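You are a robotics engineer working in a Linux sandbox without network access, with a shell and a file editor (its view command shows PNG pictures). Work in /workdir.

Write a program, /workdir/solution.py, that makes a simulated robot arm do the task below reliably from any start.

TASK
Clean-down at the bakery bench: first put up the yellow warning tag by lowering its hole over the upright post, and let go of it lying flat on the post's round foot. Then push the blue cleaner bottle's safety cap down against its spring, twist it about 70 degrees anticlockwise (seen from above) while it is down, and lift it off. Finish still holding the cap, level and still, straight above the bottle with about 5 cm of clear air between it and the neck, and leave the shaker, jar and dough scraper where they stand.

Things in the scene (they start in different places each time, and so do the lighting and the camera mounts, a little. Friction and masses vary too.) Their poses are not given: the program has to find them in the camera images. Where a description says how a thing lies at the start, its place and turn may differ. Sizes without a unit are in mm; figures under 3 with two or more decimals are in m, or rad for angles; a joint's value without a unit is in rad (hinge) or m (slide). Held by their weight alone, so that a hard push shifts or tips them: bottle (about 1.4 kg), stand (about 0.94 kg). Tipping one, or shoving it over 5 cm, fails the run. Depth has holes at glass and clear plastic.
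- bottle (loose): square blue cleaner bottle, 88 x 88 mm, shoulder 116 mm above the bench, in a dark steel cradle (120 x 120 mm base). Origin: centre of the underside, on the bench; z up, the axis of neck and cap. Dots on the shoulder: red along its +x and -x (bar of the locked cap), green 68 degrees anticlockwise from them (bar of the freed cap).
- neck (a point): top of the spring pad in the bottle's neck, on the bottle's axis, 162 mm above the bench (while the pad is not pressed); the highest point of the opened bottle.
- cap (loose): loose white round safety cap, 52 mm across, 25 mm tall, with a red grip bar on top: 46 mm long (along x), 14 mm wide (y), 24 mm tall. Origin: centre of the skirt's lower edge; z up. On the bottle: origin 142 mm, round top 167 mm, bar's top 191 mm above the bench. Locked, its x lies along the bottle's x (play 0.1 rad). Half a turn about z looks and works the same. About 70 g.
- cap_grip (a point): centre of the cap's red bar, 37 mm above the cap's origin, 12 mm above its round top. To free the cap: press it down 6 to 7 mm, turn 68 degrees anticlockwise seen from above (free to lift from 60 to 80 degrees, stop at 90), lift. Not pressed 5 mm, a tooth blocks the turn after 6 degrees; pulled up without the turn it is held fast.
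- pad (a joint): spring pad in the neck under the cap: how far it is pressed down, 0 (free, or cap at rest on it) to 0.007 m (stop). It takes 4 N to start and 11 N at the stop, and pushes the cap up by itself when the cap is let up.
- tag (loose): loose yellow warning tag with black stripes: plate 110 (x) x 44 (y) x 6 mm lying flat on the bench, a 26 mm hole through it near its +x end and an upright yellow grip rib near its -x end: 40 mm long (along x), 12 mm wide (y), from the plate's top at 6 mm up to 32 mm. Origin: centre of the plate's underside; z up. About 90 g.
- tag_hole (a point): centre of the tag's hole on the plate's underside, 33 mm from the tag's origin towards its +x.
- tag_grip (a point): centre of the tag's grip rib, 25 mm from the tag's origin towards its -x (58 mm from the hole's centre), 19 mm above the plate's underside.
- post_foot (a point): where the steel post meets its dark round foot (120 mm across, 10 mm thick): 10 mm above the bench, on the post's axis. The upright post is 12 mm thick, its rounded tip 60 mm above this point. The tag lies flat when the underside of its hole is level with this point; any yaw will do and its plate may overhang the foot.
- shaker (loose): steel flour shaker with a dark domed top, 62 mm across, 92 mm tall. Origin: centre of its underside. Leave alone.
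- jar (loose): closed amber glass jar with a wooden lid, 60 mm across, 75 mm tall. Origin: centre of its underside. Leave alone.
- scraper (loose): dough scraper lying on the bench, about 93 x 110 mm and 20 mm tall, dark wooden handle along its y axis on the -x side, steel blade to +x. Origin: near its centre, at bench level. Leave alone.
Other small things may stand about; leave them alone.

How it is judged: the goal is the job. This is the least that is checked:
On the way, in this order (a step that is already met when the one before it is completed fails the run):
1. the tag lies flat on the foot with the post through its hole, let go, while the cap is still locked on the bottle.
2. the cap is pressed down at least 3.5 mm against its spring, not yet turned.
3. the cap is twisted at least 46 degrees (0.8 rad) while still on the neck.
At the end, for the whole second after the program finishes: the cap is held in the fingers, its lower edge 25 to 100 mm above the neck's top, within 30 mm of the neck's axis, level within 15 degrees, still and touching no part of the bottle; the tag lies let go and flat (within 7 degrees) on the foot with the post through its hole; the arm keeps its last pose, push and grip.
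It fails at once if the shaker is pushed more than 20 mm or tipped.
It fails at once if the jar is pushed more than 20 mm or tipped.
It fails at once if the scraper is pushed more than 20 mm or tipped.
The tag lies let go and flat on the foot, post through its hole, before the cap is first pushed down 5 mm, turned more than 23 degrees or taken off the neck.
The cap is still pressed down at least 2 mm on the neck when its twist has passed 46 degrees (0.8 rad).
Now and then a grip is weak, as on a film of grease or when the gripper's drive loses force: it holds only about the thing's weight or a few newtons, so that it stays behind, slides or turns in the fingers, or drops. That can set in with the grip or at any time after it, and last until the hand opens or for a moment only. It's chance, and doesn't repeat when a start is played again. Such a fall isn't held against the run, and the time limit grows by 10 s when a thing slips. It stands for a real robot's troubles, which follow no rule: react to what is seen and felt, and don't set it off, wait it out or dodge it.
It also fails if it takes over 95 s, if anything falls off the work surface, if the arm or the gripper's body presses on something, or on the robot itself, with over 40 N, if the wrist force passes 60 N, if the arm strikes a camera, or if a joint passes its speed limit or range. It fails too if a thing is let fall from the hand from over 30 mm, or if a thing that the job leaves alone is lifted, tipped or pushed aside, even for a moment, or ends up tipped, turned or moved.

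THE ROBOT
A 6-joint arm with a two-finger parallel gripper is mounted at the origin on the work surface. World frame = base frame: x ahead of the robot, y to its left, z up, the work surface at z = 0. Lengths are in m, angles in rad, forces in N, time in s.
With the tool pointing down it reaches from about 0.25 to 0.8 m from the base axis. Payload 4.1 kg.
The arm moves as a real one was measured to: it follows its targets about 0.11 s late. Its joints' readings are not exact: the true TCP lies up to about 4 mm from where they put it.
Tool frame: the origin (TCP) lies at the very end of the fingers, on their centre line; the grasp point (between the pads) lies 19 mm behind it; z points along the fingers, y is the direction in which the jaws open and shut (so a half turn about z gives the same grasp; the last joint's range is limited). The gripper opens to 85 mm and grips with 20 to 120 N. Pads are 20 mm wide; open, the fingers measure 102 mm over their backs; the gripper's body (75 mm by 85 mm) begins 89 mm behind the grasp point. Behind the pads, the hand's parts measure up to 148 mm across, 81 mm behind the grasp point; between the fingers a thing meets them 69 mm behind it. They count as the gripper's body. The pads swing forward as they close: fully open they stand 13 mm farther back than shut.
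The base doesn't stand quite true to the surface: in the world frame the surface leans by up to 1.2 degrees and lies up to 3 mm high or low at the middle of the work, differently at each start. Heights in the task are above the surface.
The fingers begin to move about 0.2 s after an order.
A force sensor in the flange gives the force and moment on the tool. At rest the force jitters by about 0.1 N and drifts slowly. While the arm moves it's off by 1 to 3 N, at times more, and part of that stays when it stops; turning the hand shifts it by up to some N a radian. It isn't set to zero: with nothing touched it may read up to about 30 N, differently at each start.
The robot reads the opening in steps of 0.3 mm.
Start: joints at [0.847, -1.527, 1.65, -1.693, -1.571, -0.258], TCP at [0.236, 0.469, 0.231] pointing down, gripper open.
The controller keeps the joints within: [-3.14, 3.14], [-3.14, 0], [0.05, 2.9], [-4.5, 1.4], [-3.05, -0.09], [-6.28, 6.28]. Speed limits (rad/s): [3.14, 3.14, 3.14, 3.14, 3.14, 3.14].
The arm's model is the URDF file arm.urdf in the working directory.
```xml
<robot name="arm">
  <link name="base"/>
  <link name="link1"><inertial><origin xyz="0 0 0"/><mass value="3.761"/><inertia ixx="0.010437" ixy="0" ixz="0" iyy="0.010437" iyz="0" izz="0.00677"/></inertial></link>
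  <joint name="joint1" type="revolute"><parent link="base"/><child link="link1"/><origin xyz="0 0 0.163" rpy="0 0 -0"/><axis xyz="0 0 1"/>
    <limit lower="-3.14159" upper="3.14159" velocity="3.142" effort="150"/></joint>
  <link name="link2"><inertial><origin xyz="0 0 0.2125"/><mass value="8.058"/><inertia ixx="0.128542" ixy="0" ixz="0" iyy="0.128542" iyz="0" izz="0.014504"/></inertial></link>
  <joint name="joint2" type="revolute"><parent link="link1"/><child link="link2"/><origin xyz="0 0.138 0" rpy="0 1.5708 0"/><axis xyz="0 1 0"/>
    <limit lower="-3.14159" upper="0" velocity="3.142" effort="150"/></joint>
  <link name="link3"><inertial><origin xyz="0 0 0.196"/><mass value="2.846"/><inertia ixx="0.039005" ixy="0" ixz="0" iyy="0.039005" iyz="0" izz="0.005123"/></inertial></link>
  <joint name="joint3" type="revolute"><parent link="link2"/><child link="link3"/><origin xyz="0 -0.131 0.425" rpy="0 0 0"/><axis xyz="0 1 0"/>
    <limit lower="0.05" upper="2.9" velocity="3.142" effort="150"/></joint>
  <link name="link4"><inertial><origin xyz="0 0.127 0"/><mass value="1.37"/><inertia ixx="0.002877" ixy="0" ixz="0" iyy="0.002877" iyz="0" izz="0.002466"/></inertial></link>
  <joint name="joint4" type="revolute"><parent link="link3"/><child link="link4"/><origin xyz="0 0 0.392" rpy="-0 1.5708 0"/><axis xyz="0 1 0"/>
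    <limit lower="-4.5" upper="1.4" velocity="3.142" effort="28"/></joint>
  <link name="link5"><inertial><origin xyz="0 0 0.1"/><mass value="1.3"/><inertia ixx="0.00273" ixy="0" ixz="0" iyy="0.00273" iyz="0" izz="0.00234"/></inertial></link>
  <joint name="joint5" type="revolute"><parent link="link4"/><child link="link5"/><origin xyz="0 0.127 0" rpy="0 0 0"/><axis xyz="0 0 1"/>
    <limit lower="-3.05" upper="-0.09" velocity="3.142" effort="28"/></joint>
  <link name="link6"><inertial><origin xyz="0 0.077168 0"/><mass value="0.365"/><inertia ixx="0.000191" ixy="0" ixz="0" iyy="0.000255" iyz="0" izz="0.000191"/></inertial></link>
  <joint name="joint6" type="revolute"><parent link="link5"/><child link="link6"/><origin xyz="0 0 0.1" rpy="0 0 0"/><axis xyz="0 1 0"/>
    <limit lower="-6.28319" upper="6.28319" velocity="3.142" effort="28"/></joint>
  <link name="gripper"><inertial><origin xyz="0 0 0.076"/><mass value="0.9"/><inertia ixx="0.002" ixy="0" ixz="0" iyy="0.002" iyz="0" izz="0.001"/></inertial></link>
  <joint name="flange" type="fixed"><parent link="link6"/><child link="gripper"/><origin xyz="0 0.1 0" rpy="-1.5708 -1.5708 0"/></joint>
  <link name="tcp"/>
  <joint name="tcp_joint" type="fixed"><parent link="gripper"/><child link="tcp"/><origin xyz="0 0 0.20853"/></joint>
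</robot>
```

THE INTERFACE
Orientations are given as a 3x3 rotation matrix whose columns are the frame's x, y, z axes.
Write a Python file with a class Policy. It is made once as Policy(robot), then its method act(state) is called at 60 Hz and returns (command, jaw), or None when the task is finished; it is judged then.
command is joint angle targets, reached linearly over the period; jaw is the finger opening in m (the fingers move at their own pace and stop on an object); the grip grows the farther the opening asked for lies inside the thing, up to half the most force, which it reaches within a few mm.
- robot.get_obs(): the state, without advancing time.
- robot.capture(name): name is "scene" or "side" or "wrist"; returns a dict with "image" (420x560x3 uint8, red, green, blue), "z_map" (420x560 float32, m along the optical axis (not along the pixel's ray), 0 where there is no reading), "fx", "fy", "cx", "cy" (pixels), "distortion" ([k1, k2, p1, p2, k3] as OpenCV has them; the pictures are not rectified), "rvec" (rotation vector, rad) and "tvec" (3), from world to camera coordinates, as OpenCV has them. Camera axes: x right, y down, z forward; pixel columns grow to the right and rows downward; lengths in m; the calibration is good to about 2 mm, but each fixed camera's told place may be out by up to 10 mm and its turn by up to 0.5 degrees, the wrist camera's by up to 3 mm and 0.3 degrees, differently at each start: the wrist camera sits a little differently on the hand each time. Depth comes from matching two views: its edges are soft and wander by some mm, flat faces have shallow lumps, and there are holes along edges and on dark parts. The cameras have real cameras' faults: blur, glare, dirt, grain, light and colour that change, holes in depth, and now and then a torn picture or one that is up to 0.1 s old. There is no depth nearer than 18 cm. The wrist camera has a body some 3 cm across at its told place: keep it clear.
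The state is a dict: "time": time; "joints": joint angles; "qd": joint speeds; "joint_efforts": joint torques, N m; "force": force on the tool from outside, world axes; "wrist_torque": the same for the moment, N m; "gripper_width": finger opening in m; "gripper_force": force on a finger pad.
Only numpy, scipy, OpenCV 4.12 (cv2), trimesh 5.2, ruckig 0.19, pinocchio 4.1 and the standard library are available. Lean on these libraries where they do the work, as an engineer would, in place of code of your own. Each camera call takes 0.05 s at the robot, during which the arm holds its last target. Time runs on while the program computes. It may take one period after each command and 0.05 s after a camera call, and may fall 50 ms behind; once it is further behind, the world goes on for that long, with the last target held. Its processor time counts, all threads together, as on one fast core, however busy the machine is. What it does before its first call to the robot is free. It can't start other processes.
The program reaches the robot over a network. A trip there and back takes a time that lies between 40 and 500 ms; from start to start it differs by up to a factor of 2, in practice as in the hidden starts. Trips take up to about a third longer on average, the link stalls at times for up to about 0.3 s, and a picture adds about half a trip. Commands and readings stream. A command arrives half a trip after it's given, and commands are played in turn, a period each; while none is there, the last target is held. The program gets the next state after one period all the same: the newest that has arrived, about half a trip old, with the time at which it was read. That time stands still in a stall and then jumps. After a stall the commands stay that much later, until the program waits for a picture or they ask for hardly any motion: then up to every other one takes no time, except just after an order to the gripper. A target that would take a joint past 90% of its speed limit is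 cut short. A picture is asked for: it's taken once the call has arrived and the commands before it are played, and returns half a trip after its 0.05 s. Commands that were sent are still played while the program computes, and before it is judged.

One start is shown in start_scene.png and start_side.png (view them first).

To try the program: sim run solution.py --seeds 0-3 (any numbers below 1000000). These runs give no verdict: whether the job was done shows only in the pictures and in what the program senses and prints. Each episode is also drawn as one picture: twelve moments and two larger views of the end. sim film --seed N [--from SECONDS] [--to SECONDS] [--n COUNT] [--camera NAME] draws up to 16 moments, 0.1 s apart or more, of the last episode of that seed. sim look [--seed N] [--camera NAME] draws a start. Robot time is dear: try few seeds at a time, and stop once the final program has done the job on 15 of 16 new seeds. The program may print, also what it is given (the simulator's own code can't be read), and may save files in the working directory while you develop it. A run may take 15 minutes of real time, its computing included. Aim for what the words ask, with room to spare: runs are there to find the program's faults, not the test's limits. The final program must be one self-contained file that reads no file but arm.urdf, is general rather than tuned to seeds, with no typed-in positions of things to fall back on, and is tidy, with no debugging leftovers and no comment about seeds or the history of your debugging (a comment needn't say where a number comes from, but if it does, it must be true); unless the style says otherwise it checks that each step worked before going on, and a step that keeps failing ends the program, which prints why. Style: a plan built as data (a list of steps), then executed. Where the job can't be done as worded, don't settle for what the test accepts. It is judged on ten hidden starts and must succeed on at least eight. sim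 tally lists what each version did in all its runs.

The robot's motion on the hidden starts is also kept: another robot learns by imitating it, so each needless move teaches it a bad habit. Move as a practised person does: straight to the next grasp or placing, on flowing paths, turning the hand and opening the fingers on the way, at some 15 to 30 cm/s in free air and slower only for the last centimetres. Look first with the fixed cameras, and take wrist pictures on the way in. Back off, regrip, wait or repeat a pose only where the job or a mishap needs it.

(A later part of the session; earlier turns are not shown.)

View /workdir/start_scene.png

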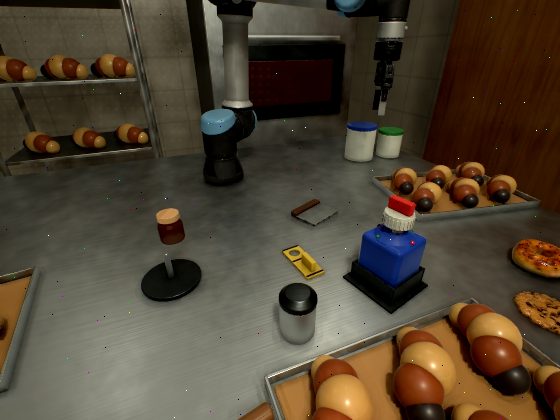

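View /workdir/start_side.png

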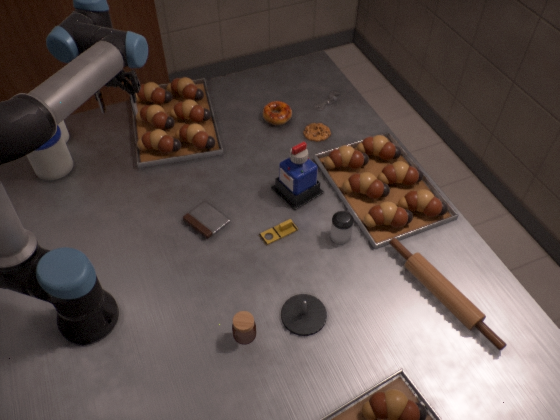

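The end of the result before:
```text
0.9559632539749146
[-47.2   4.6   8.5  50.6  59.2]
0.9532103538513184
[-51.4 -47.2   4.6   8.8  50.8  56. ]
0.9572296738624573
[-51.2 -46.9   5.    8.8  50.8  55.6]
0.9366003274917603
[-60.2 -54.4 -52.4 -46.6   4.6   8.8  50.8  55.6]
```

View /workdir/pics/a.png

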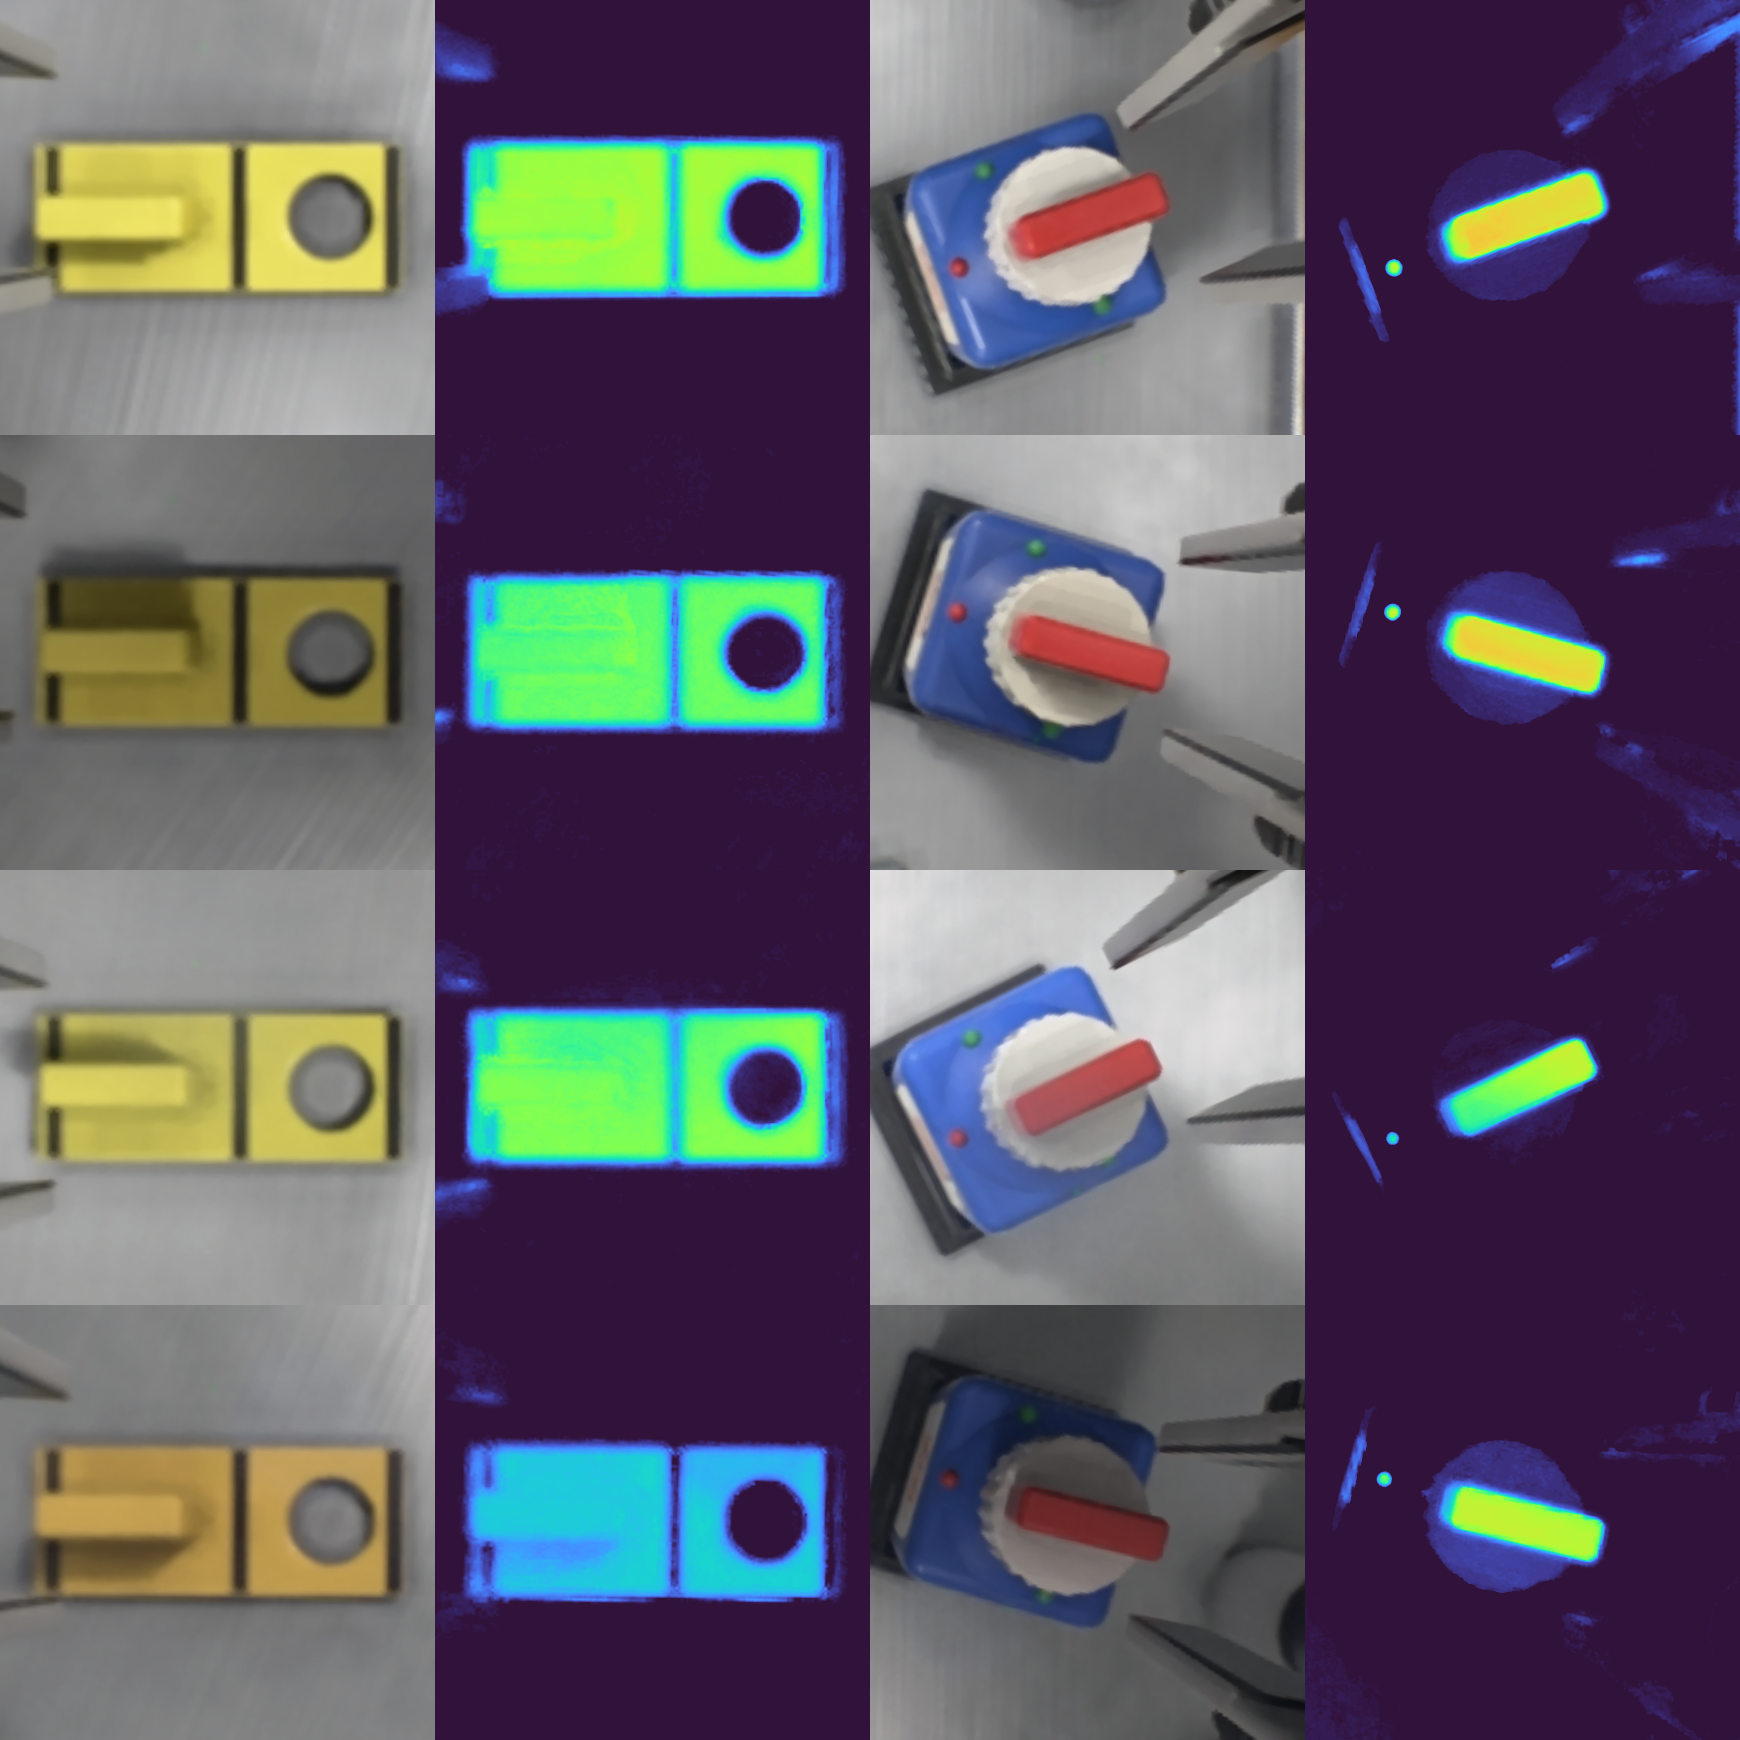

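```bash
cd /workdir; cat > solution.py <<'E'
"""Bakery clean-down: hang the warning tag on its post, then take off the bottle's safety cap.

The job is the list PLAN at the end of the file. Each step is a generator that yields one
command per period and raises StepFailed when its check does not pass.

Lengths are in m, angles in rad, forces in N. Things have pinocchio SE3 poses with z up. A hand
pose is (x, y, z, yaw, lean about x, lean about y), the fingers pointing down at zero lean.
"""
from collections import Counter, deque, namedtuple

import cv2
import numpy as np
import pinocchio as pin
from scipy.optimize import least_squares
from scipy.spatial import ConvexHull

cv2.setNumThreads(1)

DT = 1 / 60
UP = np.array([0.0, 0.0, 1.0])
FINGERS_DOWN = np.diag([1.0, -1.0, -1.0])

# The things.
PLATE_TOP, RIB_TOP, RIB_WIDTH = 0.006, 0.032, 0.012
TAG_HOLE = np.array([0.033, 0.0, 0.0])
TAG_STRIPES = (-0.0505, 0.0055, 0.0515)
FOOT_TOP, FOOT_RADIUS, POST_LENGTH = 0.010, 0.060, 0.060
CAP_SEAT, CAP_TOP, BAR_TOP, BAR_WIDTH = 0.142, 0.025, 0.049, 0.014
NECK_TOP = 0.162

# The hand. Boxes are (x from, x to, half width, height of the underside above the TCP).
FINGER_FACE = 0.0083
HAND_BOXES = [(-0.012, 0.012, 0.028, 0.0), (-0.02, 0.02, 0.048, 0.04), (-0.02, 0.02, 0.072, 0.07),
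              (-0.04, 0.04, 0.045, 0.10), (0.0, 0.10, 0.025, 0.17)]
HELD_TAG_BOX = (-0.03, 0.08, 0.022, -0.01)

# How the job is done.
TAG_GRASP = pin.SE3(FINGERS_DOWN, np.array([-0.023, 0.0, PLATE_TOP + 0.004]))
CAP_GRASP = pin.SE3(FINGERS_DOWN, np.array([0.0, 0.0, CAP_TOP + 0.0015]))
JAW_OPEN, JAW_SHUT = 0.034, 0.0
FREE_SPEED, TURN_SPEED = 0.27, 1.7
MARGIN = 0.02
TWIST = np.radians(70)
AIR_GAP = 0.05
WORK_CENTRE, WORK_HALF = (0.5, 0.0), 0.45


class StepFailed(Exception):
    """A check did not pass. `resume` overrides the step at which the plan starts again."""

    def __init__(self, why, resume=None):
        super().__init__(why)
        self.resume = resume


# ---------------------------------------------------------------- geometry

def wrap(angle, period=2 * np.pi):
    return (angle + period / 2) % period - period / 2


def rot_z(yaw):
    return pin.exp3(yaw * UP)


def lean_of(normal):
    """The shortest rotation vector that takes UP to `normal`."""
    axis = np.cross(UP, normal)
    return axis / np.sinc(angle_between(UP, normal) / np.pi)


def angle_between(a, b):
    return np.arccos(np.clip(a @ b, -1, 1))


def frame(origin, normal=UP, yaw=0.0):
    return pin.SE3(pin.exp3(lean_of(normal)) @ rot_z(yaw), np.array(origin, float))


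def shift(x=0.0, y=0.0, z=0.0, yaw=0.0):
    return frame((x, y, z), UP, yaw)


def normal_of(pose):
    return pose.rotation[:, 2]


def yaw_of(rotation):
    upright = pin.exp3(-lean_of(rotation[:, 2])) @ rotation
    return np.arctan2(upright[1, 0], upright[0, 0])


def to_world(pose, points):
    return points @ pose.rotation.T + pose.translation


def to_local(pose, points):
    return (points - pose.translation) @ pose.rotation


def at_height(xy, z):
    return np.concatenate([xy, np.broadcast_to(z, xy.shape[:-1])[..., None]], -1)


def rectangle(x0, x1, half_width):
    return np.array([[x0, -half_width], [x1, -half_width], [x1, half_width], [x0, half_width]])


def circle(radius, n):
    a = np.arange(n) * 2 * np.pi / n
    return radius * np.c_[np.cos(a), np.sin(a)]


def grid(centre, half, cell):
    a = np.arange(-round(half / cell), round(half / cell) + 1) * cell
    return np.dstack(np.meshgrid(centre[0] + a, centre[1] + a))


def in_reach(points):
    x, y = points[..., 0], points[..., 1]
    r2 = x * x + y * y
    return (r2 > 0.22 ** 2) & (r2 < 0.85 ** 2) & (x > 0.1) & (abs(y) < 0.55)


def main_plane(points, tolerance):
    """Frame of the plane that holds most of the points (RANSAC, then least squares), or None."""
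    if len(points) < 30:
        return None
    points = points[::len(points) // 1500 + 1].astype(float)
    a, b, c = points[np.random.default_rng(0).integers(len(points), size=(3, 80))]
    normals = np.cross(b - a, c - a)
    size = np.linalg.norm(normals, axis=1)
    normals, a = normals[size > 0] / size[size > 0, None], a[size > 0]
    near = abs(points @ normals.T - (a * normals).sum(1)) < tolerance
    near = near[:, near.sum(0).argmax()]
    for _ in range(3):
        centre = points[near].mean(0)
        normal = np.linalg.eigh(np.cov(points[near].T))[1][:, 0]
        near = abs((points - centre) @ normal) < tolerance
    return frame(centre, normal if normal[2] > 0 else -normal)


# ---------------------------------------------------------------- pictures

class View:
    """One picture as world points, heights above the bench and bench-balanced colours."""

    rays = {}

    def __init__(self, shot):
        self.K = np.array([[shot["fx"], 0, shot["cx"]], [0, shot["fy"], shot["cy"]], [0, 0, 1]])
        self.distortion = np.asarray(shot["distortion"], float)
        self.R = cv2.Rodrigues(np.asarray(shot["rvec"], float))[0]
        self.eye = -self.R.T @ np.asarray(shot["tvec"], float)
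        self.depth = shot["z_map"]
        self.valid = self.depth > 0
        self.xyz = cv2.transform(self.pixel_rays() * self.depth[..., None], np.c_[self.R.T, self.eye])

        sparse = self.xyz[::4, ::4]
        low = self.valid[::4, ::4] & in_reach(sparse) & (abs(sparse[..., 2]) < 0.035)
        self.bench = main_plane(sparse[low], 0.003)
        if self.bench is None:
            raise StepFailed("the picture does not show the bench")
        normal = normal_of(self.bench)
        self.height = self.xyz @ normal.astype(np.float32) - np.float32(self.bench.translation @ normal)
        self.height[~self.valid] = -1

        rgb = cv2.medianBlur(shot["image"], 3)
        steel = rgb[::4, ::4][low & (abs(self.height[::4, ::4]) < 0.003)].astype(np.float32)
        unclipped = steel[steel.max(1) < 245]
        grey = (unclipped if len(unclipped) > 100 else steel).mean(0) + 1
        self.r, self.g, self.b = cv2.split(rgb * (grey.mean() / grey))

    def pixel_rays(self):
        key = self.K.tobytes()
        if key not in self.rays:
            h, w = self.depth.shape
            u, v = np.meshgrid(np.arange(w // 4) * 4 + 1.5, np.arange(h // 4) * 4 + 1.5)
            xy = cv2.undistortPoints(np.dstack([u, v]).reshape(-1, 1, 2), self.K, self.distortion)
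            xy = cv2.resize(xy.reshape(*u.shape, 2).astype(np.float32), (w, h))
            self.rays[key] = np.dstack([xy, np.ones((h, w), np.float32)])
        return self.rays[key]

    def move(self, offset):
        """Correct the camera's told place."""
        self.eye = self.eye + offset
        self.xyz += offset.astype(np.float32)
        self.bench = frame(self.bench.translation + offset, normal_of(self.bench))

    def sample(self, image, points, mode=cv2.INTER_LINEAR, outside=0):
        """The image's values where a 2-D array of world points appears in it."""
        c = (points - self.eye) @ self.R.T
        x, y = c[..., 0] / c[..., 2], c[..., 1] / c[..., 2]
        k1, k2, p1, p2, k3 = self.distortion
        r2 = x * x + y * y
        scale = 1 + r2 * (k1 + r2 * (k2 + r2 * k3))
        u = (x * scale + 2 * p1 * x * y + p2 * (r2 + 2 * x * x)) * self.K[0, 0] + self.K[0, 2]
        v = (y * scale + 2 * p2 * x * y + p1 * (r2 + 2 * y * y)) * self.K[1, 1] + self.K[1, 2]
        return cv2.remap(image, u.astype(np.float32), v.astype(np.float32), mode, borderValue=outside)

    def heights_at(self, points):
        return self.sample(self.height, points, cv2.INTER_NEAREST, -1)

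    def over_bench(self, xy, height=0.0):
        normal, origin = normal_of(self.bench), self.bench.translation
        return at_height(xy, origin[2] - (xy - origin[:2]) @ normal[:2] / normal[2] + height)

    def yellow(self):
        r, g, b = self.r, self.g, self.b
        return np.maximum(np.minimum(r, g) - b - 0.4 * np.maximum(r - g, 0), 0) / (np.maximum(r, g) + 15)

    def red(self):
        return np.maximum(self.r - self.g - abs(self.g - self.b) / 2, 0) / (self.r + 15)

    def blue(self):
        return (self.b - np.maximum(self.r, self.g)) / (self.b + 15)


def draw(shapes, half, cell):
    """Top view, centred on the origin, of convex (outline, value) shapes painted in turn."""
    n = round(half / cell)
    image = np.zeros((2 * n + 1, 2 * n + 1), np.uint8)
    for outline, value in shapes:
        hull = cv2.convexHull(np.round((outline / cell + n) * 16).astype(np.int32))
        cv2.fillConvexPoly(image, hull, round(255 * value), cv2.LINE_8, 4)
    return cv2.GaussianBlur(image.astype(np.float32) / 255, (0, 0), 0.8)


def tag_shapes(sight):
    """The tag's yellow parts as they fall on the plate's top, seen along `sight` (tag frame)."""
    rib = rectangle(-0.045, -0.005, RIB_WIDTH / 2)
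    return [(rectangle(-0.055, 0.055, 0.022), 1),
            *((rectangle(x - 0.002, x + 0.002, 0.022), 0.4) for x in TAG_STRIPES),
            (circle(0.013, 24) + TAG_HOLE[:2], 0),
            (np.r_[rib, rib - sight[:2] / sight[2] * (RIB_TOP - PLATE_TOP)], 1)]


def search_tag(view, yellow, plane, reach, cell):
    """Best template match (score, frame of the plate's top) within `reach` of a plane's origin."""
    half = 0.072
    cells = grid((0, 0), reach + half, cell)
    top = view.sample(yellow, to_world(plane, at_height(cells, 0.0)))
    sight = plane.rotation.T @ (plane.translation - view.eye)
    best = (-1, plane)
    for yaw in np.radians(np.arange(0, 360, 10)):
        turn = rot_z(yaw)
        shapes = [(outline @ turn[:2, :2].T, value) for outline, value in tag_shapes(sight @ turn)]
        scores = cv2.matchTemplate(top, draw(shapes, half, cell), cv2.TM_CCOEFF_NORMED)
        _, score, _, (j, i) = cv2.minMaxLoc(scores)
        if score > best[0]:
            n = round(half / cell)
            best = (score, plane * shift(*cells[i + n, j + n], yaw=yaw))
    return best


def align(view, colour, pose, shapes, half, hidden=None):
    """Slide and turn `pose` in its plane until the shapes fit a colour map. Returns (score, pose)."""
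    cell = 0.0007
    model = draw(shapes, half, cell)
    points = to_world(pose, at_height(grid((0, 0), half, cell), 0.0))
    shown = np.ones(colour.shape, np.uint8) if hidden is None else (~hidden).astype(np.uint8)
    try:
        score, warp = cv2.findTransformECC(
            model, view.sample(colour, points), np.eye(2, 3, dtype=np.float32), cv2.MOTION_EUCLIDEAN,
            (cv2.TERM_CRITERIA_COUNT | cv2.TERM_CRITERIA_EPS, 25, 1e-4),
            view.sample(shown, points, cv2.INTER_NEAREST), 5)
    except cv2.error:
        return 0.0, pose
    n = len(model) // 2
    x, y = (warp @ [n, n, 1] - n) * cell
    return score, pose * shift(x, y, yaw=float(np.arctan2(warp[1, 0], warp[0, 0])))


def patches(view, mask, near, least):
    """The mask's patches that have depth, as pixel masks, the nearest to a point first."""
    count, labels, stats, _ = cv2.connectedComponentsWithStats(
        cv2.morphologyEx(mask.astype(np.uint8), cv2.MORPH_CLOSE, np.ones((9, 9))))
    found = [(labels == k) & mask & view.valid for k in range(1, count) if stats[k, cv2.CC_STAT_AREA] > least]
    found = [patch for patch in found if patch.sum() > least / 2]
    return sorted(found, key=lambda patch: np.linalg.norm(view.xyz[patch][:, :2].mean(0) - near[:2]))


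def tally(points, cells):
    """How many of the points fall in each cell of a grid."""
    n = len(cells)
    ij = np.round((points[:, :2] - cells[0, 0]) / (cells[0, 1, 0] - cells[0, 0, 0])).astype(int)
    ij = ij[((ij >= 0) & (ij < n)).all(1)]
    return np.bincount(ij[:, 1] * n + ij[:, 0], minlength=n * n).reshape(n, n).astype(np.float32)


def peak(scores):
    return np.unravel_index(scores.argmax(), scores.shape)


# ---------------------------------------------------------------- rough places, from the fixed cameras

def spot_tag(views):
    found = []
    cells = grid(WORK_CENTRE, WORK_HALF, 0.005)
    for view in views:
        yellow = view.yellow() * (view.height < 0.06)
        top = view.sample(yellow, view.over_bench(cells, PLATE_TOP)) * in_reach(cells)
        blobs = cv2.GaussianBlur(top, (0, 0), 3) - cv2.GaussianBlur(top, (0, 0), 8)
        for _ in range(3):
            at = cells[peak(blobs)]
            found.append(search_tag(view, yellow, frame(view.over_bench(at, PLATE_TOP)), 0.036, 0.003))
            if found[-1][0] > 0.8:
                break
            blobs[np.linalg.norm(cells - at, axis=2) < 0.07] = 0
    score, best = max(found, key=lambda match: match[0])
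    if score < 0.7:
        raise StepFailed("the fixed cameras do not show the tag")
    places = np.array([pose.translation[:2] for s, pose in found if s > score - 0.1])
    places = places[np.linalg.norm(places - best.translation[:2], axis=1) < 0.04]
    return frame((*places.mean(0), 0), UP, yaw_of(best.rotation))


def spot_post(views):
    """Find a disc of the foot's size and height, bare bench round it and a thin stem on it."""
    cell = 0.004
    cells = grid(WORK_CENTRE, WORK_HALF, cell)

    def ring_mean(image, inner, outer):
        r = np.linalg.norm(grid((0, 0), outer, cell), axis=2)
        ring = ((r >= inner) & (r <= outer)).astype(np.float32)
        return cv2.filter2D(image, -1, ring / ring.sum())

    scores = []
    for view in views:
        h = view.heights_at(view.over_bench(cells, FOOT_TOP))
        seen = (h > -0.5) & (h < 0.03)
        foot, bare = (np.clip(1 - abs(h - level) / 0.005, -1, 1) * seen for level in (FOOT_TOP, 0))
        tall = np.minimum(tally(view.xyz[(view.height > 0.03) & (view.height < 0.075)], cells), 1)
        stem = np.minimum(5 * ring_mean(tall, 0, 0.012), 1) - np.minimum(10 * ring_mean(tall, 0.03, 0.055), 1)
        scores.append(ring_mean(foot, 0, 0.056) + ring_mean(bare, 0.064, 0.08) + stem / 2)
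    total = sum(cv2.dilate(s, np.ones((5, 5))) for s in scores) * in_reach(cells)
    if total.max() < 1.4:
        raise StepFailed("the fixed cameras do not show the post")
    near = np.linalg.norm(cells - cells[peak(total)], axis=2) < 0.025
    xy = np.average([cells[peak(s * near)] for s in scores], 0, [max(s[near].max(), 0.01) for s in scores])
    return frame((*xy, FOOT_TOP))


def spot_cap(views):
    """Find the red bar above the largest blue body."""
    cells = grid(WORK_CENTRE, WORK_HALF, 0.01)
    blue = np.concatenate([v.xyz[(v.blue() > 0.25) & (v.height > 0.04) & (v.height < 0.13)] for v in views])
    body = cells[peak(cv2.blur(tally(blue, cells) * in_reach(cells), (11, 11)))]
    bars = [v.xyz[(v.red() > 0.3) & (abs(v.height - CAP_SEAT - BAR_TOP + 0.01) < 0.02)][:, :2] for v in views]
    bars = [bar[np.linalg.norm(bar - body, axis=1) < 0.09] for bar in bars]
    bars = [bar for bar in bars if len(bar) > 15]
    if not bars:
        raise StepFailed("the fixed cameras do not show the cap on the bottle")
    centres = [np.median(bar, 0) for bar in bars]
    spread = np.concatenate([bar - centre for bar, centre in zip(bars, centres)])
    along = np.linalg.eigh(np.cov(spread.T))[1][:, 1]
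    xy = np.average(centres, 0, [len(bar) for bar in bars])
    return frame((*xy, CAP_SEAT), UP, np.arctan2(along[1], along[0]))


def spot_obstacles(views):
    """Columns (x, y, height) of whatever stands on the bench, up to just under the waiting hand."""
    cells = grid(WORK_CENTRE, WORK_HALF + 0.1, 0.01)
    tops = np.zeros(cells.shape[:2])
    for view in views:
        solid = cv2.morphologyEx(view.depth, cv2.MORPH_GRADIENT, np.ones((3, 3))) < 0.03
        solid &= (view.height > 0.015) & (view.height < 0.205)
        points, heights = view.xyz[solid], view.height[solid]
        for level in np.arange(0.02, 0.21, 0.01):
            filled = tally(points[heights > level - 0.007], cells) >= 2
            tops[filled] = np.maximum(tops[filled], level)
    return at_height(cells, tops)[(tops > 0) & in_reach(cells)]


# ---------------------------------------------------------------- exact poses, from the wrist camera

def measure_fingers(view, tool, opening):
    """Where the fingertips appear less where they are (tool frame): the camera's mounting error."""
    points = to_local(tool, view.xyz[view.valid & (view.depth < 0.2)])
    points = points[(abs(points[:, 0] - FINGER_FACE) < 0.006) & (points[:, 2] < 0.004)]
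    tips = []
    for side in (-1, 1):
        tip = points[abs(points[:, 1] - side * (opening / 2 + 0.003)) < 0.009]
        if len(tip) < 40:
            return None
        tips.append(np.median(tip[tip[:, 0] > np.percentile(tip[:, 0], 80) - 0.0025], 0))
    x, y, _ = np.mean(tips, 0)
    return np.array([x - FINGER_FACE, y, 0.0])


def measure_tag(view, near, tool):
    yellow = view.yellow()
    # The hand has no depth; it hides what lies behind the fingertips in the picture.
    hand_row = np.flatnonzero(view.valid.mean(1) > 0.8).max(initial=0)
    hidden = cv2.morphologyEx((~view.valid).astype(np.uint8), cv2.MORPH_OPEN, np.ones((7, 7))) > 0
    hidden[:hand_row // 2] = False
    for patch in patches(view, yellow > 0.12, near, 600)[:3]:
        plane = main_plane(view.xyz[patch], 0.0012)
        if plane is None or normal_of(plane)[2] < 0.5:
            continue
        colour = np.minimum(yellow / np.median(yellow[patch]), 1)
        _, top = search_tag(view, colour, plane, 0.036, 0.002)
        sight = top.rotation.T @ (top.translation - view.eye)
        score, top = align(view, colour, top, tag_shapes(sight), 0.066, hidden)
        if score > 0.85:
            return top * shift(z=-PLATE_TOP)
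    raise StepFailed("the wrist camera does not show the tag")


def measure_post(view, near):
    """Fit a circle to the step from the foot's top down to the bench."""
    centre = near[:2]
    spokes, radii = circle(1, 120), np.arange(0.03, 0.095, 0.0005)
    for _ in range(2):
        xy = centre + spokes[:, None] * radii[:, None]
        h = view.heights_at(view.over_bench(xy, FOOT_TOP))
        foot, bare = (cv2.blur((abs(h - level) < 0.004).astype(np.float32), (9, 1)) for level in (FOOT_TOP, 0))
        step = foot[:, :-9] + bare[:, 9:]
        rim = (xy[np.arange(len(xy)), step.argmax(1) + 4] + spokes * 0.00025)[step.max(1) > 1.4]
        if len(rim) < 25:
            break
        fit = least_squares(lambda c: np.linalg.norm(rim - c, axis=1) - FOOT_RADIUS, centre,
                            loss="cauchy", f_scale=0.001)
        centre = fit.x
    else:
        if (abs(fit.fun) < 0.002).sum() >= 30:
            return frame(view.over_bench(centre, FOOT_TOP), normal_of(view.bench))
    raise StepFailed("the wrist camera does not show the post's foot")


def measure_cap(view, near):
    red = view.red()
    for patch in patches(view, red > 0.28, near, 120)[:3]:
        bar = main_plane(view.xyz[patch], 0.001)
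        if bar is None or normal_of(bar)[2] < 0.6:
            continue
        close = view.valid & (np.linalg.norm(view.xyz - bar.translation.astype(np.float32), axis=2) < 0.05)
        local = to_local(bar, view.xyz[close])
        on_lid = (np.hypot(local[:, 0], local[:, 1]) < 0.025) & (abs(local[:, 2] + BAR_TOP - CAP_TOP) < 0.005)
        lid = main_plane(view.xyz[close][on_lid], 0.001)
        if lid is None:
            continue
        plane = lid * shift(z=BAR_TOP - CAP_TOP)
        local = to_local(plane, view.xyz[patch])
        flat = local[abs(local[:, 2]) < 0.003, :2]
        if len(flat) < 60:
            continue
        along = np.linalg.eigh(np.cov(flat.T))[1][:, 1]
        top = plane * shift(*flat.mean(0), yaw=np.arctan2(along[1], along[0]))
        below = view.valid & (to_local(top, view.xyz)[..., 2] < -0.003)
        colour = np.minimum(red / np.median(red[patch]), 1) * ~below
        score, top = align(view, colour, top, [(rectangle(-0.023, 0.023, BAR_WIDTH / 2), 1)], 0.03)
        if score > 0.85:
            return top * shift(z=-BAR_TOP)
    raise StepFailed("the wrist camera does not show the cap upright")


def measure_bottle(view, near, rough_yaw):
    """Frame of the locked cap's seat, from the square shoulder; its yaw is the one nearest `rough_yaw`."""
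    points = view.xyz[(view.blue() > 0.2) & (view.height > 0.095) & (view.height < 0.125)][:, :2]
    points = points[np.linalg.norm(points - near[:2], axis=1) < 0.09]
    if len(points) > 300:
        centre, sides, degrees = cv2.minAreaRect(points * 1000)
        if max(abs(np.array(sides) - 88)) < 8:
            yaw = rough_yaw + wrap(np.radians(degrees) - rough_yaw, np.pi / 2)
            return frame(view.over_bench(np.array(centre) / 1000, 0.11), normal_of(view.bench), yaw) * shift(z=CAP_SEAT - 0.11)
    return None


# ---------------------------------------------------------------- motion

class Arm:
    def __init__(self):
        self.model = pin.buildModelFromUrdf("arm.urdf")
        self.data = self.model.createData()
        self.tcp = self.model.getFrameId("tcp")

    def fk(self, q):
        pin.framesForwardKinematics(self.model, self.data, np.asarray(q, float))
        return self.data.oMf[self.tcp].copy()

    def ik(self, goal, q):
        for _ in range(20):
            error = pin.log6(self.fk(q).actInv(goal)).vector
            if error @ error < 1e-12:
                break
            J = pin.computeFrameJacobian(self.model, self.data, q, self.tcp)
            q = q + np.linalg.solve(J.T @ J + 1e-6 * np.eye(6), J.T @ error)
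        return q


def tool_frame(pose):
    return pin.SE3(pin.exp3(np.array([*pose[4:], 0])) @ rot_z(pose[3]) @ FINGERS_DOWN, np.array(pose[:3]))


def hand_pose(tool, near_yaw):
    upright = tool.rotation @ FINGERS_DOWN
    return np.r_[tool.translation, near_yaw + wrap(yaw_of(upright) - near_yaw), lean_of(upright[:, 2])[:2]]


def smooth_path(start, legs, blend):
    """One pose per period along straight (pose, speed) legs, with ends and corners eased over `blend` s."""
    times, poses = [0], [start]
    for pose, speed in legs:
        step = pose - poses[-1]
        times.append(times[-1] + max(np.linalg.norm(step[:3]) / speed, abs(step[3]) / TURN_SPEED,
                                     np.linalg.norm(step[4:]) / (TURN_SPEED / 3), DT))
        poses.append(pose)
    window = np.hanning(round(blend / DT) + 2)[1:-1]
    t = np.arange(2 - len(window), np.ceil(times[-1] / DT) + len(window)) * DT
    return np.stack([np.convolve(np.interp(t, times, column), window / window.sum(), "valid")
                     for column in np.transpose(poses)], 1)


def safe_height(pose, obstacles, boxes, margin=MARGIN):
    """The lowest TCP height at which a hand with this place and yaw clears the obstacles."""
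    x, y = ((obstacles[:, :2] - pose[:2]) @ rot_z(pose[3])[:2, :2]).T
    return max((obstacles[(x > x0 - margin) & (x < x1 + margin) & (abs(y) < half + margin), 2]
                + margin - above).max(initial=-1) for x0, x1, half, above in boxes)


def route(start, goal, obstacles, boxes):
    """Legs from start to goal: straight in plan, arching only as high as the obstacles ask."""
    share = np.linspace(0, 1, 21)
    poses = start + share[:, None] * (goal - start)
    heights = [max(pose[2], safe_height(pose, obstacles, boxes)) for pose in poses]
    outline = np.r_[np.c_[share, heights], [[0, -1], [1, -1]]]
    corners = sorted(k for k in ConvexHull(outline).vertices if k < len(poses))
    poses[:, 2] = heights
    return [(pose, FREE_SPEED) for pose in (*poses[corners], goal)]


# ---------------------------------------------------------------- the robot's program

class Policy:
    def __init__(self, robot):
        self.robot = robot
        self.arm = Arm()
        self.state = robot.get_obs()
        self.q = np.array(self.state["joints"], float)
        self.pose = hand_pose(self.arm.fk(self.q), self.q[0] - self.q[5])
        self.jaw = self.state["gripper_width"]
        self.forces = deque(maxlen=5)
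        self.mount_errors = []
        self.tag = self.post = self.cap = self.seat = self.obstacles = None
        self.commands = self.execute(PLAN)

    def act(self, state):
        self.state = state
        self.forces.append(state["force"])
        return next(self.commands, None)

    def execute(self, plan):
        names = [step.name for step in plan]
        failures = Counter()
        index = 0
        while index < len(plan):
            step = plan[index]
            try:
                yield from step.action(self)
                index += 1
            except StepFailed as failure:
                failures[step.name] += 1
                if failures[step.name] >= step.tries:
                    print(f"Stopped: '{step.name}' failed {step.tries} times: {failure}.")
                    return
                resume = failure.resume or step.resume
                print(f"'{step.name}' failed: {failure}. Going on from '{resume}'.")
                index = names.index(resume)
        print("Done.")

    # -------- sensing

    def tool(self):
        return self.arm.fk(self.state["joints"])

    def force(self):
        return np.mean(self.forces, 0)

    def holds(self, width):
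        return abs(self.state["gripper_width"] - width) < 0.004

    def wrist_view(self):
        view = View(self.robot.capture("wrist"))
        self.state = self.robot.get_obs()
        tool = self.tool()
        if self.jaw == JAW_OPEN:
            error = measure_fingers(view, tool, self.state["gripper_width"])
            if error is not None:
                self.mount_errors.append(error)
        if self.mount_errors:
            view.move(-tool.rotation @ np.median(self.mount_errors, 0))
        return view

    def look(self, measure):
        """Let the arm come to rest and measure in a wrist picture, taking another if that one is bad."""
        yield from self.hold(0.1)
        for attempts_left in (2, 1, 0):
            try:
                return measure(self.wrist_view())
            except StepFailed:
                if not attempts_left:
                    raise
            yield from self.hold(DT)

    # -------- moving

    def command(self, pose):
        self.pose = pose
        self.q = self.arm.ik(tool_frame(pose), self.q)
        return self.q, self.jaw

    def hold(self, seconds, until=lambda: False):
        for _ in range(round(seconds / DT)):
            if until():
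                return True
            yield self.q, self.jaw
        return False

    def settle(self):
        """Wait until the readings have caught up with the commands."""
        yield from self.hold(1.5, lambda: abs(self.state["joints"] - self.q).max() < 0.002
                             and abs(self.state["qd"]).max() < 0.005)

    def move(self, legs, blend, alarm=lambda: False):
        """Follow the legs; brake along them and return False if `alarm` turns true."""
        path = smooth_path(self.pose, legs, blend)
        for k, pose in enumerate(path):
            yield self.command(pose)
            if alarm():
                speed = np.linalg.norm(pose[:3] - path[max(k - 1, 0), :3]) / DT
                for at in k + np.cumsum(np.linspace(1, 0, 2 + round(speed / 1.5 / DT))[1:]):
                    yield self.command(np.array([np.interp(at, range(len(path)), c) for c in path.T]))
                return False
        return True

    def reach(self, tool):
        """The hand pose for a tool frame that turns the wrist least while keeping it well in range."""
        pose = hand_pose(tool, self.pose[3])
        last_joint = np.arctan2(pose[1], pose[0]) - pose[3]
        if abs(last_joint) > 5.6:
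            pose[3] += np.sign(last_joint) * 2 * np.pi
        return pose

    def raised(self, height):
        return self.reach(tool_frame(self.pose) * shift(z=-height))

    def travel(self, goal, rise=0.0, boxes=HAND_BOXES, alarm=lambda: False):
        """Rise along the fingers, then flow on over the obstacles to the goal."""
        start = self.raised(rise)
        legs = [(start, 0.18), *route(start, self.reach(goal), self.obstacles, boxes)]
        return (yield from self.move(legs, 0.55, alarm))

    def open_hand(self):
        self.jaw = JAW_OPEN
        if not (yield from self.hold(2.5, lambda: self.state["gripper_width"] > JAW_OPEN - 0.012)):
            raise StepFailed("the fingers do not open")

    def grasp(self, tool, width):
        """Come down along the fingers onto a grip of this width and close on it."""
        legs = [(self.reach(tool * shift(z=-0.035)), 0.15), (self.reach(tool * shift(z=-0.008)), 0.12),
                (self.reach(tool), 0.04)]
        free = self.force()
        if not (yield from self.move(legs, 0.35, lambda: (self.force() - free)[2] > 12)):
            yield from self.move([(self.raised(0.01), 0.1)], 0.15)
            raise StepFailed("the fingers met something on the way down")
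        self.jaw = JAW_SHUT
        yield from self.hold(0.25)
        self.free_force = self.force()
        yield from self.hold(2.0, lambda: self.state["gripper_width"] < width + 0.003
                             and self.state["gripper_force"] > 30)
        if not self.holds(width):
            raise StepFailed("the fingers did not close on the grip")

    # -------- the steps

    def survey(self):
        views = [View(self.robot.capture(name)) for name in ("scene", "side")]
        self.tag, self.post, self.cap = spot_tag(views), spot_post(views), spot_cap(views)
        columns = spot_obstacles(views)
        is_tag = np.linalg.norm(columns[:, :2] - self.tag.translation[:2], axis=1) < 0.06
        is_stand = np.linalg.norm(columns[:, :2] - self.post.translation[:2], axis=1) < FOOT_RADIUS
        self.bystanders = columns[~(is_tag & (columns[:, 2] < 0.045)) & ~is_stand]
        stem = at_height(self.post.translation[:2] + circle(0.01, 6), FOOT_TOP + POST_LENGTH)
        self.obstacles = np.r_[self.bystanders, stem]
        yield from ()

    def approach_tag(self):
        rise = 0.0
        if self.jaw != JAW_OPEN:
            self.jaw = JAW_OPEN
        for _ in range(3):
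            above = frame(self.tag.translation, UP, yaw_of(self.tag.rotation)) * shift(-0.005, z=0.078) * TAG_GRASP
            yield from self.travel(above, rise)
            self.tag = yield from self.look(lambda view: measure_tag(view, self.tag.translation, self.tool()))
            step = self.reach(self.tag * shift(z=0.078) * TAG_GRASP) - self.pose
            if np.linalg.norm(step[:2]) < 0.04 and abs(step[3]) < 0.5:
                return
        raise StepFailed("the tag is not where it was seen")

    def grasp_tag(self):
        yield from self.grasp(self.tag * TAG_GRASP, RIB_WIDTH)

    def hung_tag(self, yaw):
        return frame(self.post.translation, normal_of(self.post), yaw) * shift(*-TAG_HOLE)

    def carry_tag(self):
        def cost(turn):
            pose = self.reach(self.hung_tag(self.pose[3] + turn) * TAG_GRASP)
            crowding = sum(max(safe_height(pose, self.bystanders, HAND_BOXES + [HELD_TAG_BOX], margin) - pose[2], 0)
                           for margin in (0.005, 0.015, 0.025))
            way = np.linalg.norm(pose[:2] - self.pose[:2]) + np.linalg.norm(pose[:2] - self.cap.translation[:2])
            return way + 0.12 * abs(turn) + 5 * crowding + 5 * max(np.linalg.norm(pose[:2]) - 0.76, 0)

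        yaw = self.pose[3] + min(np.radians(np.arange(-165, 180, 15)), key=cost)
        above = self.hung_tag(yaw) * shift(z=POST_LENGTH + 0.022) * TAG_GRASP
        if not (yield from self.travel(above, 0.03, HAND_BOXES + [HELD_TAG_BOX], lambda: not self.holds(RIB_WIDTH))):
            raise StepFailed("the tag slipped out of the fingers")

    def lower_tag(self):
        held = tool_frame(self.pose) * TAG_GRASP.inverse()
        self.tag, self.post = yield from self.look(lambda view: (
            measure_tag(view, held.translation, self.tool()), measure_post(view, self.post.translation)))
        grip = self.tag.inverse() * self.tool()
        hung = self.hung_tag(yaw_of(self.tag.rotation))
        legs = [(self.reach(hung * shift(z=height) * grip), speed) for height, speed in
                ((POST_LENGTH + 0.01, 0.08), (POST_LENGTH - 0.012, 0.07), (0.008, 0.12), (0.0003, 0.03))]
        free = self.force()
        yield from self.move(legs, 0.3, lambda: (self.force() - free)[2] > 6)

    def release_tag(self):
        yield from self.open_hand()
        self.tag = yield from self.look(lambda view: measure_tag(view, self.post.translation, self.tool()))
        hole = to_local(self.post, to_world(self.tag, TAG_HOLE))
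        if np.hypot(*hole[:2]) > 0.01 or abs(hole[2]) > 0.004 or angle_between(normal_of(self.tag), normal_of(self.post)) > 0.08:
            raise StepFailed("the tag does not lie flat round the post")

    def facing_hand(self, cap):
        """Of the cap's two equal poses, the one that needs the smaller turn of the hand."""
        turned = abs(wrap(yaw_of(cap.rotation) - self.pose[3])) > np.pi / 2
        return cap * shift(yaw=np.pi) if turned else cap

    def approach_cap(self):
        self.cap = self.facing_hand(self.cap)
        yield from self.travel(self.cap * shift(-0.005, z=0.068) * CAP_GRASP, 0.055)

        def measure(view):
            cap = self.facing_hand(measure_cap(view, self.cap.translation))
            return cap, measure_bottle(view, cap.translation, yaw_of(cap.rotation)), view.bench
        cap, self.seat, bench = yield from self.look(measure)
        self.cap = frame(cap.translation, normal_of(bench), yaw_of(cap.rotation))

    def grasp_cap(self):
        yield from self.grasp(self.cap * CAP_GRASP, BAR_WIDTH)

    def press_cap(self):
        free = self.free_force
        legs = [(self.reach(self.cap * shift(z=-0.004) * CAP_GRASP), 0.01), (self.reach(self.cap * shift(z=-0.012) * CAP_GRASP), 0.003)]
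        yield from self.move(legs, 0.15, lambda: (self.force() - free)[2] > 15)
        yield from self.hold(0.6)

    def twist_cap(self):
        yield from self.move([(self.reach(tool_frame(self.pose) * shift(yaw=-TWIST)), 0.1)], 0.5)
        yield from self.hold(0.6)

    def lift_cap(self):
        top = self.cap * shift(z=NECK_TOP + AIR_GAP - CAP_SEAT, yaw=TWIST) * CAP_GRASP
        yield from self.move([(self.raised(0.02), 0.04), (self.reach(top), 0.1)], 0.3)
        yield from self.hold(0.1)
        self.wrist_view()


Step = namedtuple("Step", "name action resume tries")

PLAN = [
    Step("survey", Policy.survey, "survey", 3),
    Step("approach tag", Policy.approach_tag, "approach tag", 1),
    Step("grasp tag", Policy.grasp_tag, "approach tag", 1),
    Step("carry tag", Policy.carry_tag, "approach tag", 3),
    Step("lower tag", Policy.lower_tag, "approach tag", 1),
    Step("release tag", Policy.release_tag, "approach tag", 1),
    Step("approach cap", Policy.approach_cap, "approach cap", 1),
    Step("grasp cap", Policy.grasp_cap, "approach cap", 1),
    Step("press cap", Policy.press_cap, "approach cap", 1),
    Step("twist cap", Policy.twist_cap, "approach cap", 1),
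    Step("lift cap", Policy.lift_cap, "approach cap", 1),
]
E
cat > t2.py <<'E'
from solution import *
import solution as S
import pickle,glob,time
np.set_printoptions(precision=1,suppress=True,linewidth=170)
def P(T): return None if T is None else (T.translation*1e3,round(np.degrees(yaw_of(T.rotation)),1),np.degrees(lean_of(normal_of(T)))[:2])
oa=S.align
def al(*a,**k):
    r=oa(*a,**k);print('   ecc',round(r[0],3),P(a[2].inverse()*r[1]));return r
S.align=al
A=Arm()
for f in sorted(glob.glob('data/[gh]*.pkl')):
    d=pickle.load(open(f,'rb'));t=time.process_time()
    V=[View(d[n]) for n in('scene','side')]
    tag,post,cap,ob=spot_tag(V),spot_post(V),spot_cap(V),spot_obstacles(V)
    print(f,P(tag)[:2],P(post)[0],P(cap)[:2],len(ob),time.process_time()-t)
    if 'tag' in d:
        t=time.process_time()
        v=View(d['tag']);T=A.fk(d['tag_st']['joints']);print('  tag',P(measure_tag(v,tag.translation,T)),P(v.bench),measure_fingers(v,T,.04)*1e3,time.process_time()-t);t=time.process_time()
        v=View(d['post']);print('  post',P(measure_post(v,post.translation)),time.process_time()-t);t=time.process_time()
        v=View(d['cap']);c=measure_cap(v,cap.translation);print('  cap',P(c),P(measure_bottle(v,c.translation,yaw_of(c.rotation))),time.process_time()-t)
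E
OMP_NUM_THREADS=1 python3 t2.py
```

```text
data/g0_936.pkl (array([437. , 112.5,   0. ]), np.float64(-120.0)) [ 652.8 -216.8   10. ] (array([582.6, 198.8, 142. ]), np.float64(154.7)) 837 0.16173008700000002
data/g1_937.pkl (array([ 597. , -135.5,    0. ]), np.float64(140.0)) [662.8 157.7  10. ] (array([ 580. , -320.6,  142. ]), np.float64(-156.2)) 833 0.13839512399999998
data/g2_938.pkl (array([468.5,  -1.5,   0. ]), np.float64(-140.0)) [ 634.  -106.5   10. ] (array([659.6, 174.2, 142. ]), np.float64(153.8)) 771 0.12608475200000002
data/g3_940.pkl (array([518., -28.,   0.]), np.float64(170.0)) [606.7 121.3  10. ] (array([ 598. , -171.7,  142. ]), np.float64(-174.9)) 719 0.15069625900000005
data/g4_1655.pkl (array([589.,  42.,   0.]), np.float64(-140.0)) [ 572.7 -257.6   10. ] (array([656.8, 281.9, 142. ]), np.float64(145.9)) 739 0.21361299299999992
data/g5_1658.pkl (array([466.5, 109. ,   0. ]), np.float64(170.0)) [526.8 312.   10. ] (array([ 468.5, -177.2,  142. ]), np.float64(172.3)) 765 0.15906553200000006
data/g6_1661.pkl (array([623. , -18.5,   0. ]), np.float64(150.0)) [ 549.5 -113.    10. ] (array([575.7, 149.1, 142. ]), np.float64(175.5)) 670 0.12403961100000016
data/g7_1664.pkl (array([547.5, -78. ,   0. ]), np.float64(-160.0)) [641.  304.4  10. ] (array([ 655.2, -208.3,  142. ]), np.float64(162.6)) 801 0.12067880000000009
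data/h10_2450.pkl (array([463. ,  79.5,   0. ]), np.float64(170.0)) [ 566.4 -196.8   10. ] (array([643.2, 172.4, 142. ]), np.float64(160.0)) 831 0.12004758399999993
   ecc 0.976 (array([0.7, 0.1, 0. ]), np.float64(-1.5), array([-0.,  0.]))
  tag (array([462.7,  64.8,   2.8]), np.float64(168.5), array([0.1, 1.1])) (array([445.3,  65.8,   3.2]), np.float64(-0.0), array([0. , 1.1])) [-0.4 -2.1  0. ] 0.05480959399999996
  post (array([ 565. , -209.3,   10.7]), np.float64(0.0), array([0.1, 1.2])) 0.0182614120000002
   ecc 0.981 (array([-1. ,  0.1, -0. ]), np.float64(0.1), array([0., 0.]))
  cap (array([633.6, 166.6, 144.2]), np.float64(160.9), array([-0.3,  0.9])) (array([635. , 167.3, 144.2]), np.float64(160.2), array([0., 1.])) 0.04453550800000006
data/h11_2447.pkl (array([574.5, -69. ,   0. ]), np.float64(150.0)) [ 627.3 -278.3   10. ] (array([586. , 299.1, 142. ]), np.float64(-170.0)) 888 0.16325908999999994
   ecc 0.978 (array([-0.6, -0.1,  0. ]), np.float64(-3.6), array([-0.,  0.]))
  tag (array([567.9, -61.1,   1.6]), np.float64(146.4), array([-0.2,  0.5])) (array([549.4, -49. ,   1.8]), np.float64(-0.0), array([-0.2,  0.6])) [ 0.1 -1.   0. ] 0.06889125100000015
  post (array([ 621.8, -272.7,   12.8]), np.float64(0.0), array([-0.2,  0.7])) 0.01643574900000022
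   ecc 0.969 (array([-0.8,  0.1,  0. ]), np.float64(0.7), array([0., 0.]))
  cap (array([575.2, 305.6, 143.3]), np.float64(-164.7), array([-0.5,  0.1])) (array([577.1, 307.5, 142.8]), np.float64(-163.1), array([-0.3,  0.5])) 0.03897254100000014
data/h8_2448.pkl (array([ 554.5, -107.5,    0. ]), np.float64(170.0)) [ 441.6 -260.8   10. ] (array([482.1, 167.8, 142. ]), np.float64(157.2)) 756 0.11779274799999984
   ecc 0.977 (array([-0., -1., -0.]), np.float64(1.9), array([0., 0.]))
  tag (array([ 555. , -102.9,   -0.3]), np.float64(171.9), array([-0.5, -0.3])) (array([538. , -90.6,  -0.3]), np.float64(-0.0), array([-0.4, -0.2])) [-1.1  0.8  0. ] 0.050872094000000256
  post (array([ 439.8, -255. ,   10. ]), np.float64(0.0), array([-0.3, -0.1])) 0.012905761999999932
   ecc 0.959 (array([-0.5,  0.3,  0. ]), np.float64(0.4), array([-0.,  0.]))
  cap (array([480. , 172.3, 138.5]), np.float64(154.9), array([-0.5, -0.7])) (array([481.3, 173.1, 138.8]), np.float64(153.0), array([-0.4, -0.4])) 0.029794549000000004
data/h9_2449.pkl (array([520., 123.,   0.]), np.float64(160.0)) [682.6  96.1  10. ] (array([ 543. , -105.1,  142. ]), np.float64(-169.1)) 835 0.12137390100000012
   ecc 0.977 (array([ 0.2, -0.4,  0. ]), np.float64(-1.9), array([-0.,  0.]))
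  tag (array([524.4, 116.1,  -0.2]), np.float64(158.1), array([-0.7,  1.2])) (array([503.9, 144.4,  -0. ]), np.float64(-0.0), array([-0.6,  1.2])) [1.1 0.9 0. ] 0.051205504000000346
  post (array([686.1,  91.1,   9.4]), np.float64(-0.0), array([-0.7,  1.2])) 0.012688801999999999
   ecc 0.967 (array([-0.6,  0.2, -0. ]), np.float64(0.6), array([-0., -0.]))
  cap (array([ 539.4, -106.8,  143.1]), np.float64(-164.8), array([-0.8,  1.2])) (array([ 540.6, -105.4,  142.4]), np.float64(-163.3), array([-0.6,  1.3])) 0.02944668799999972
```

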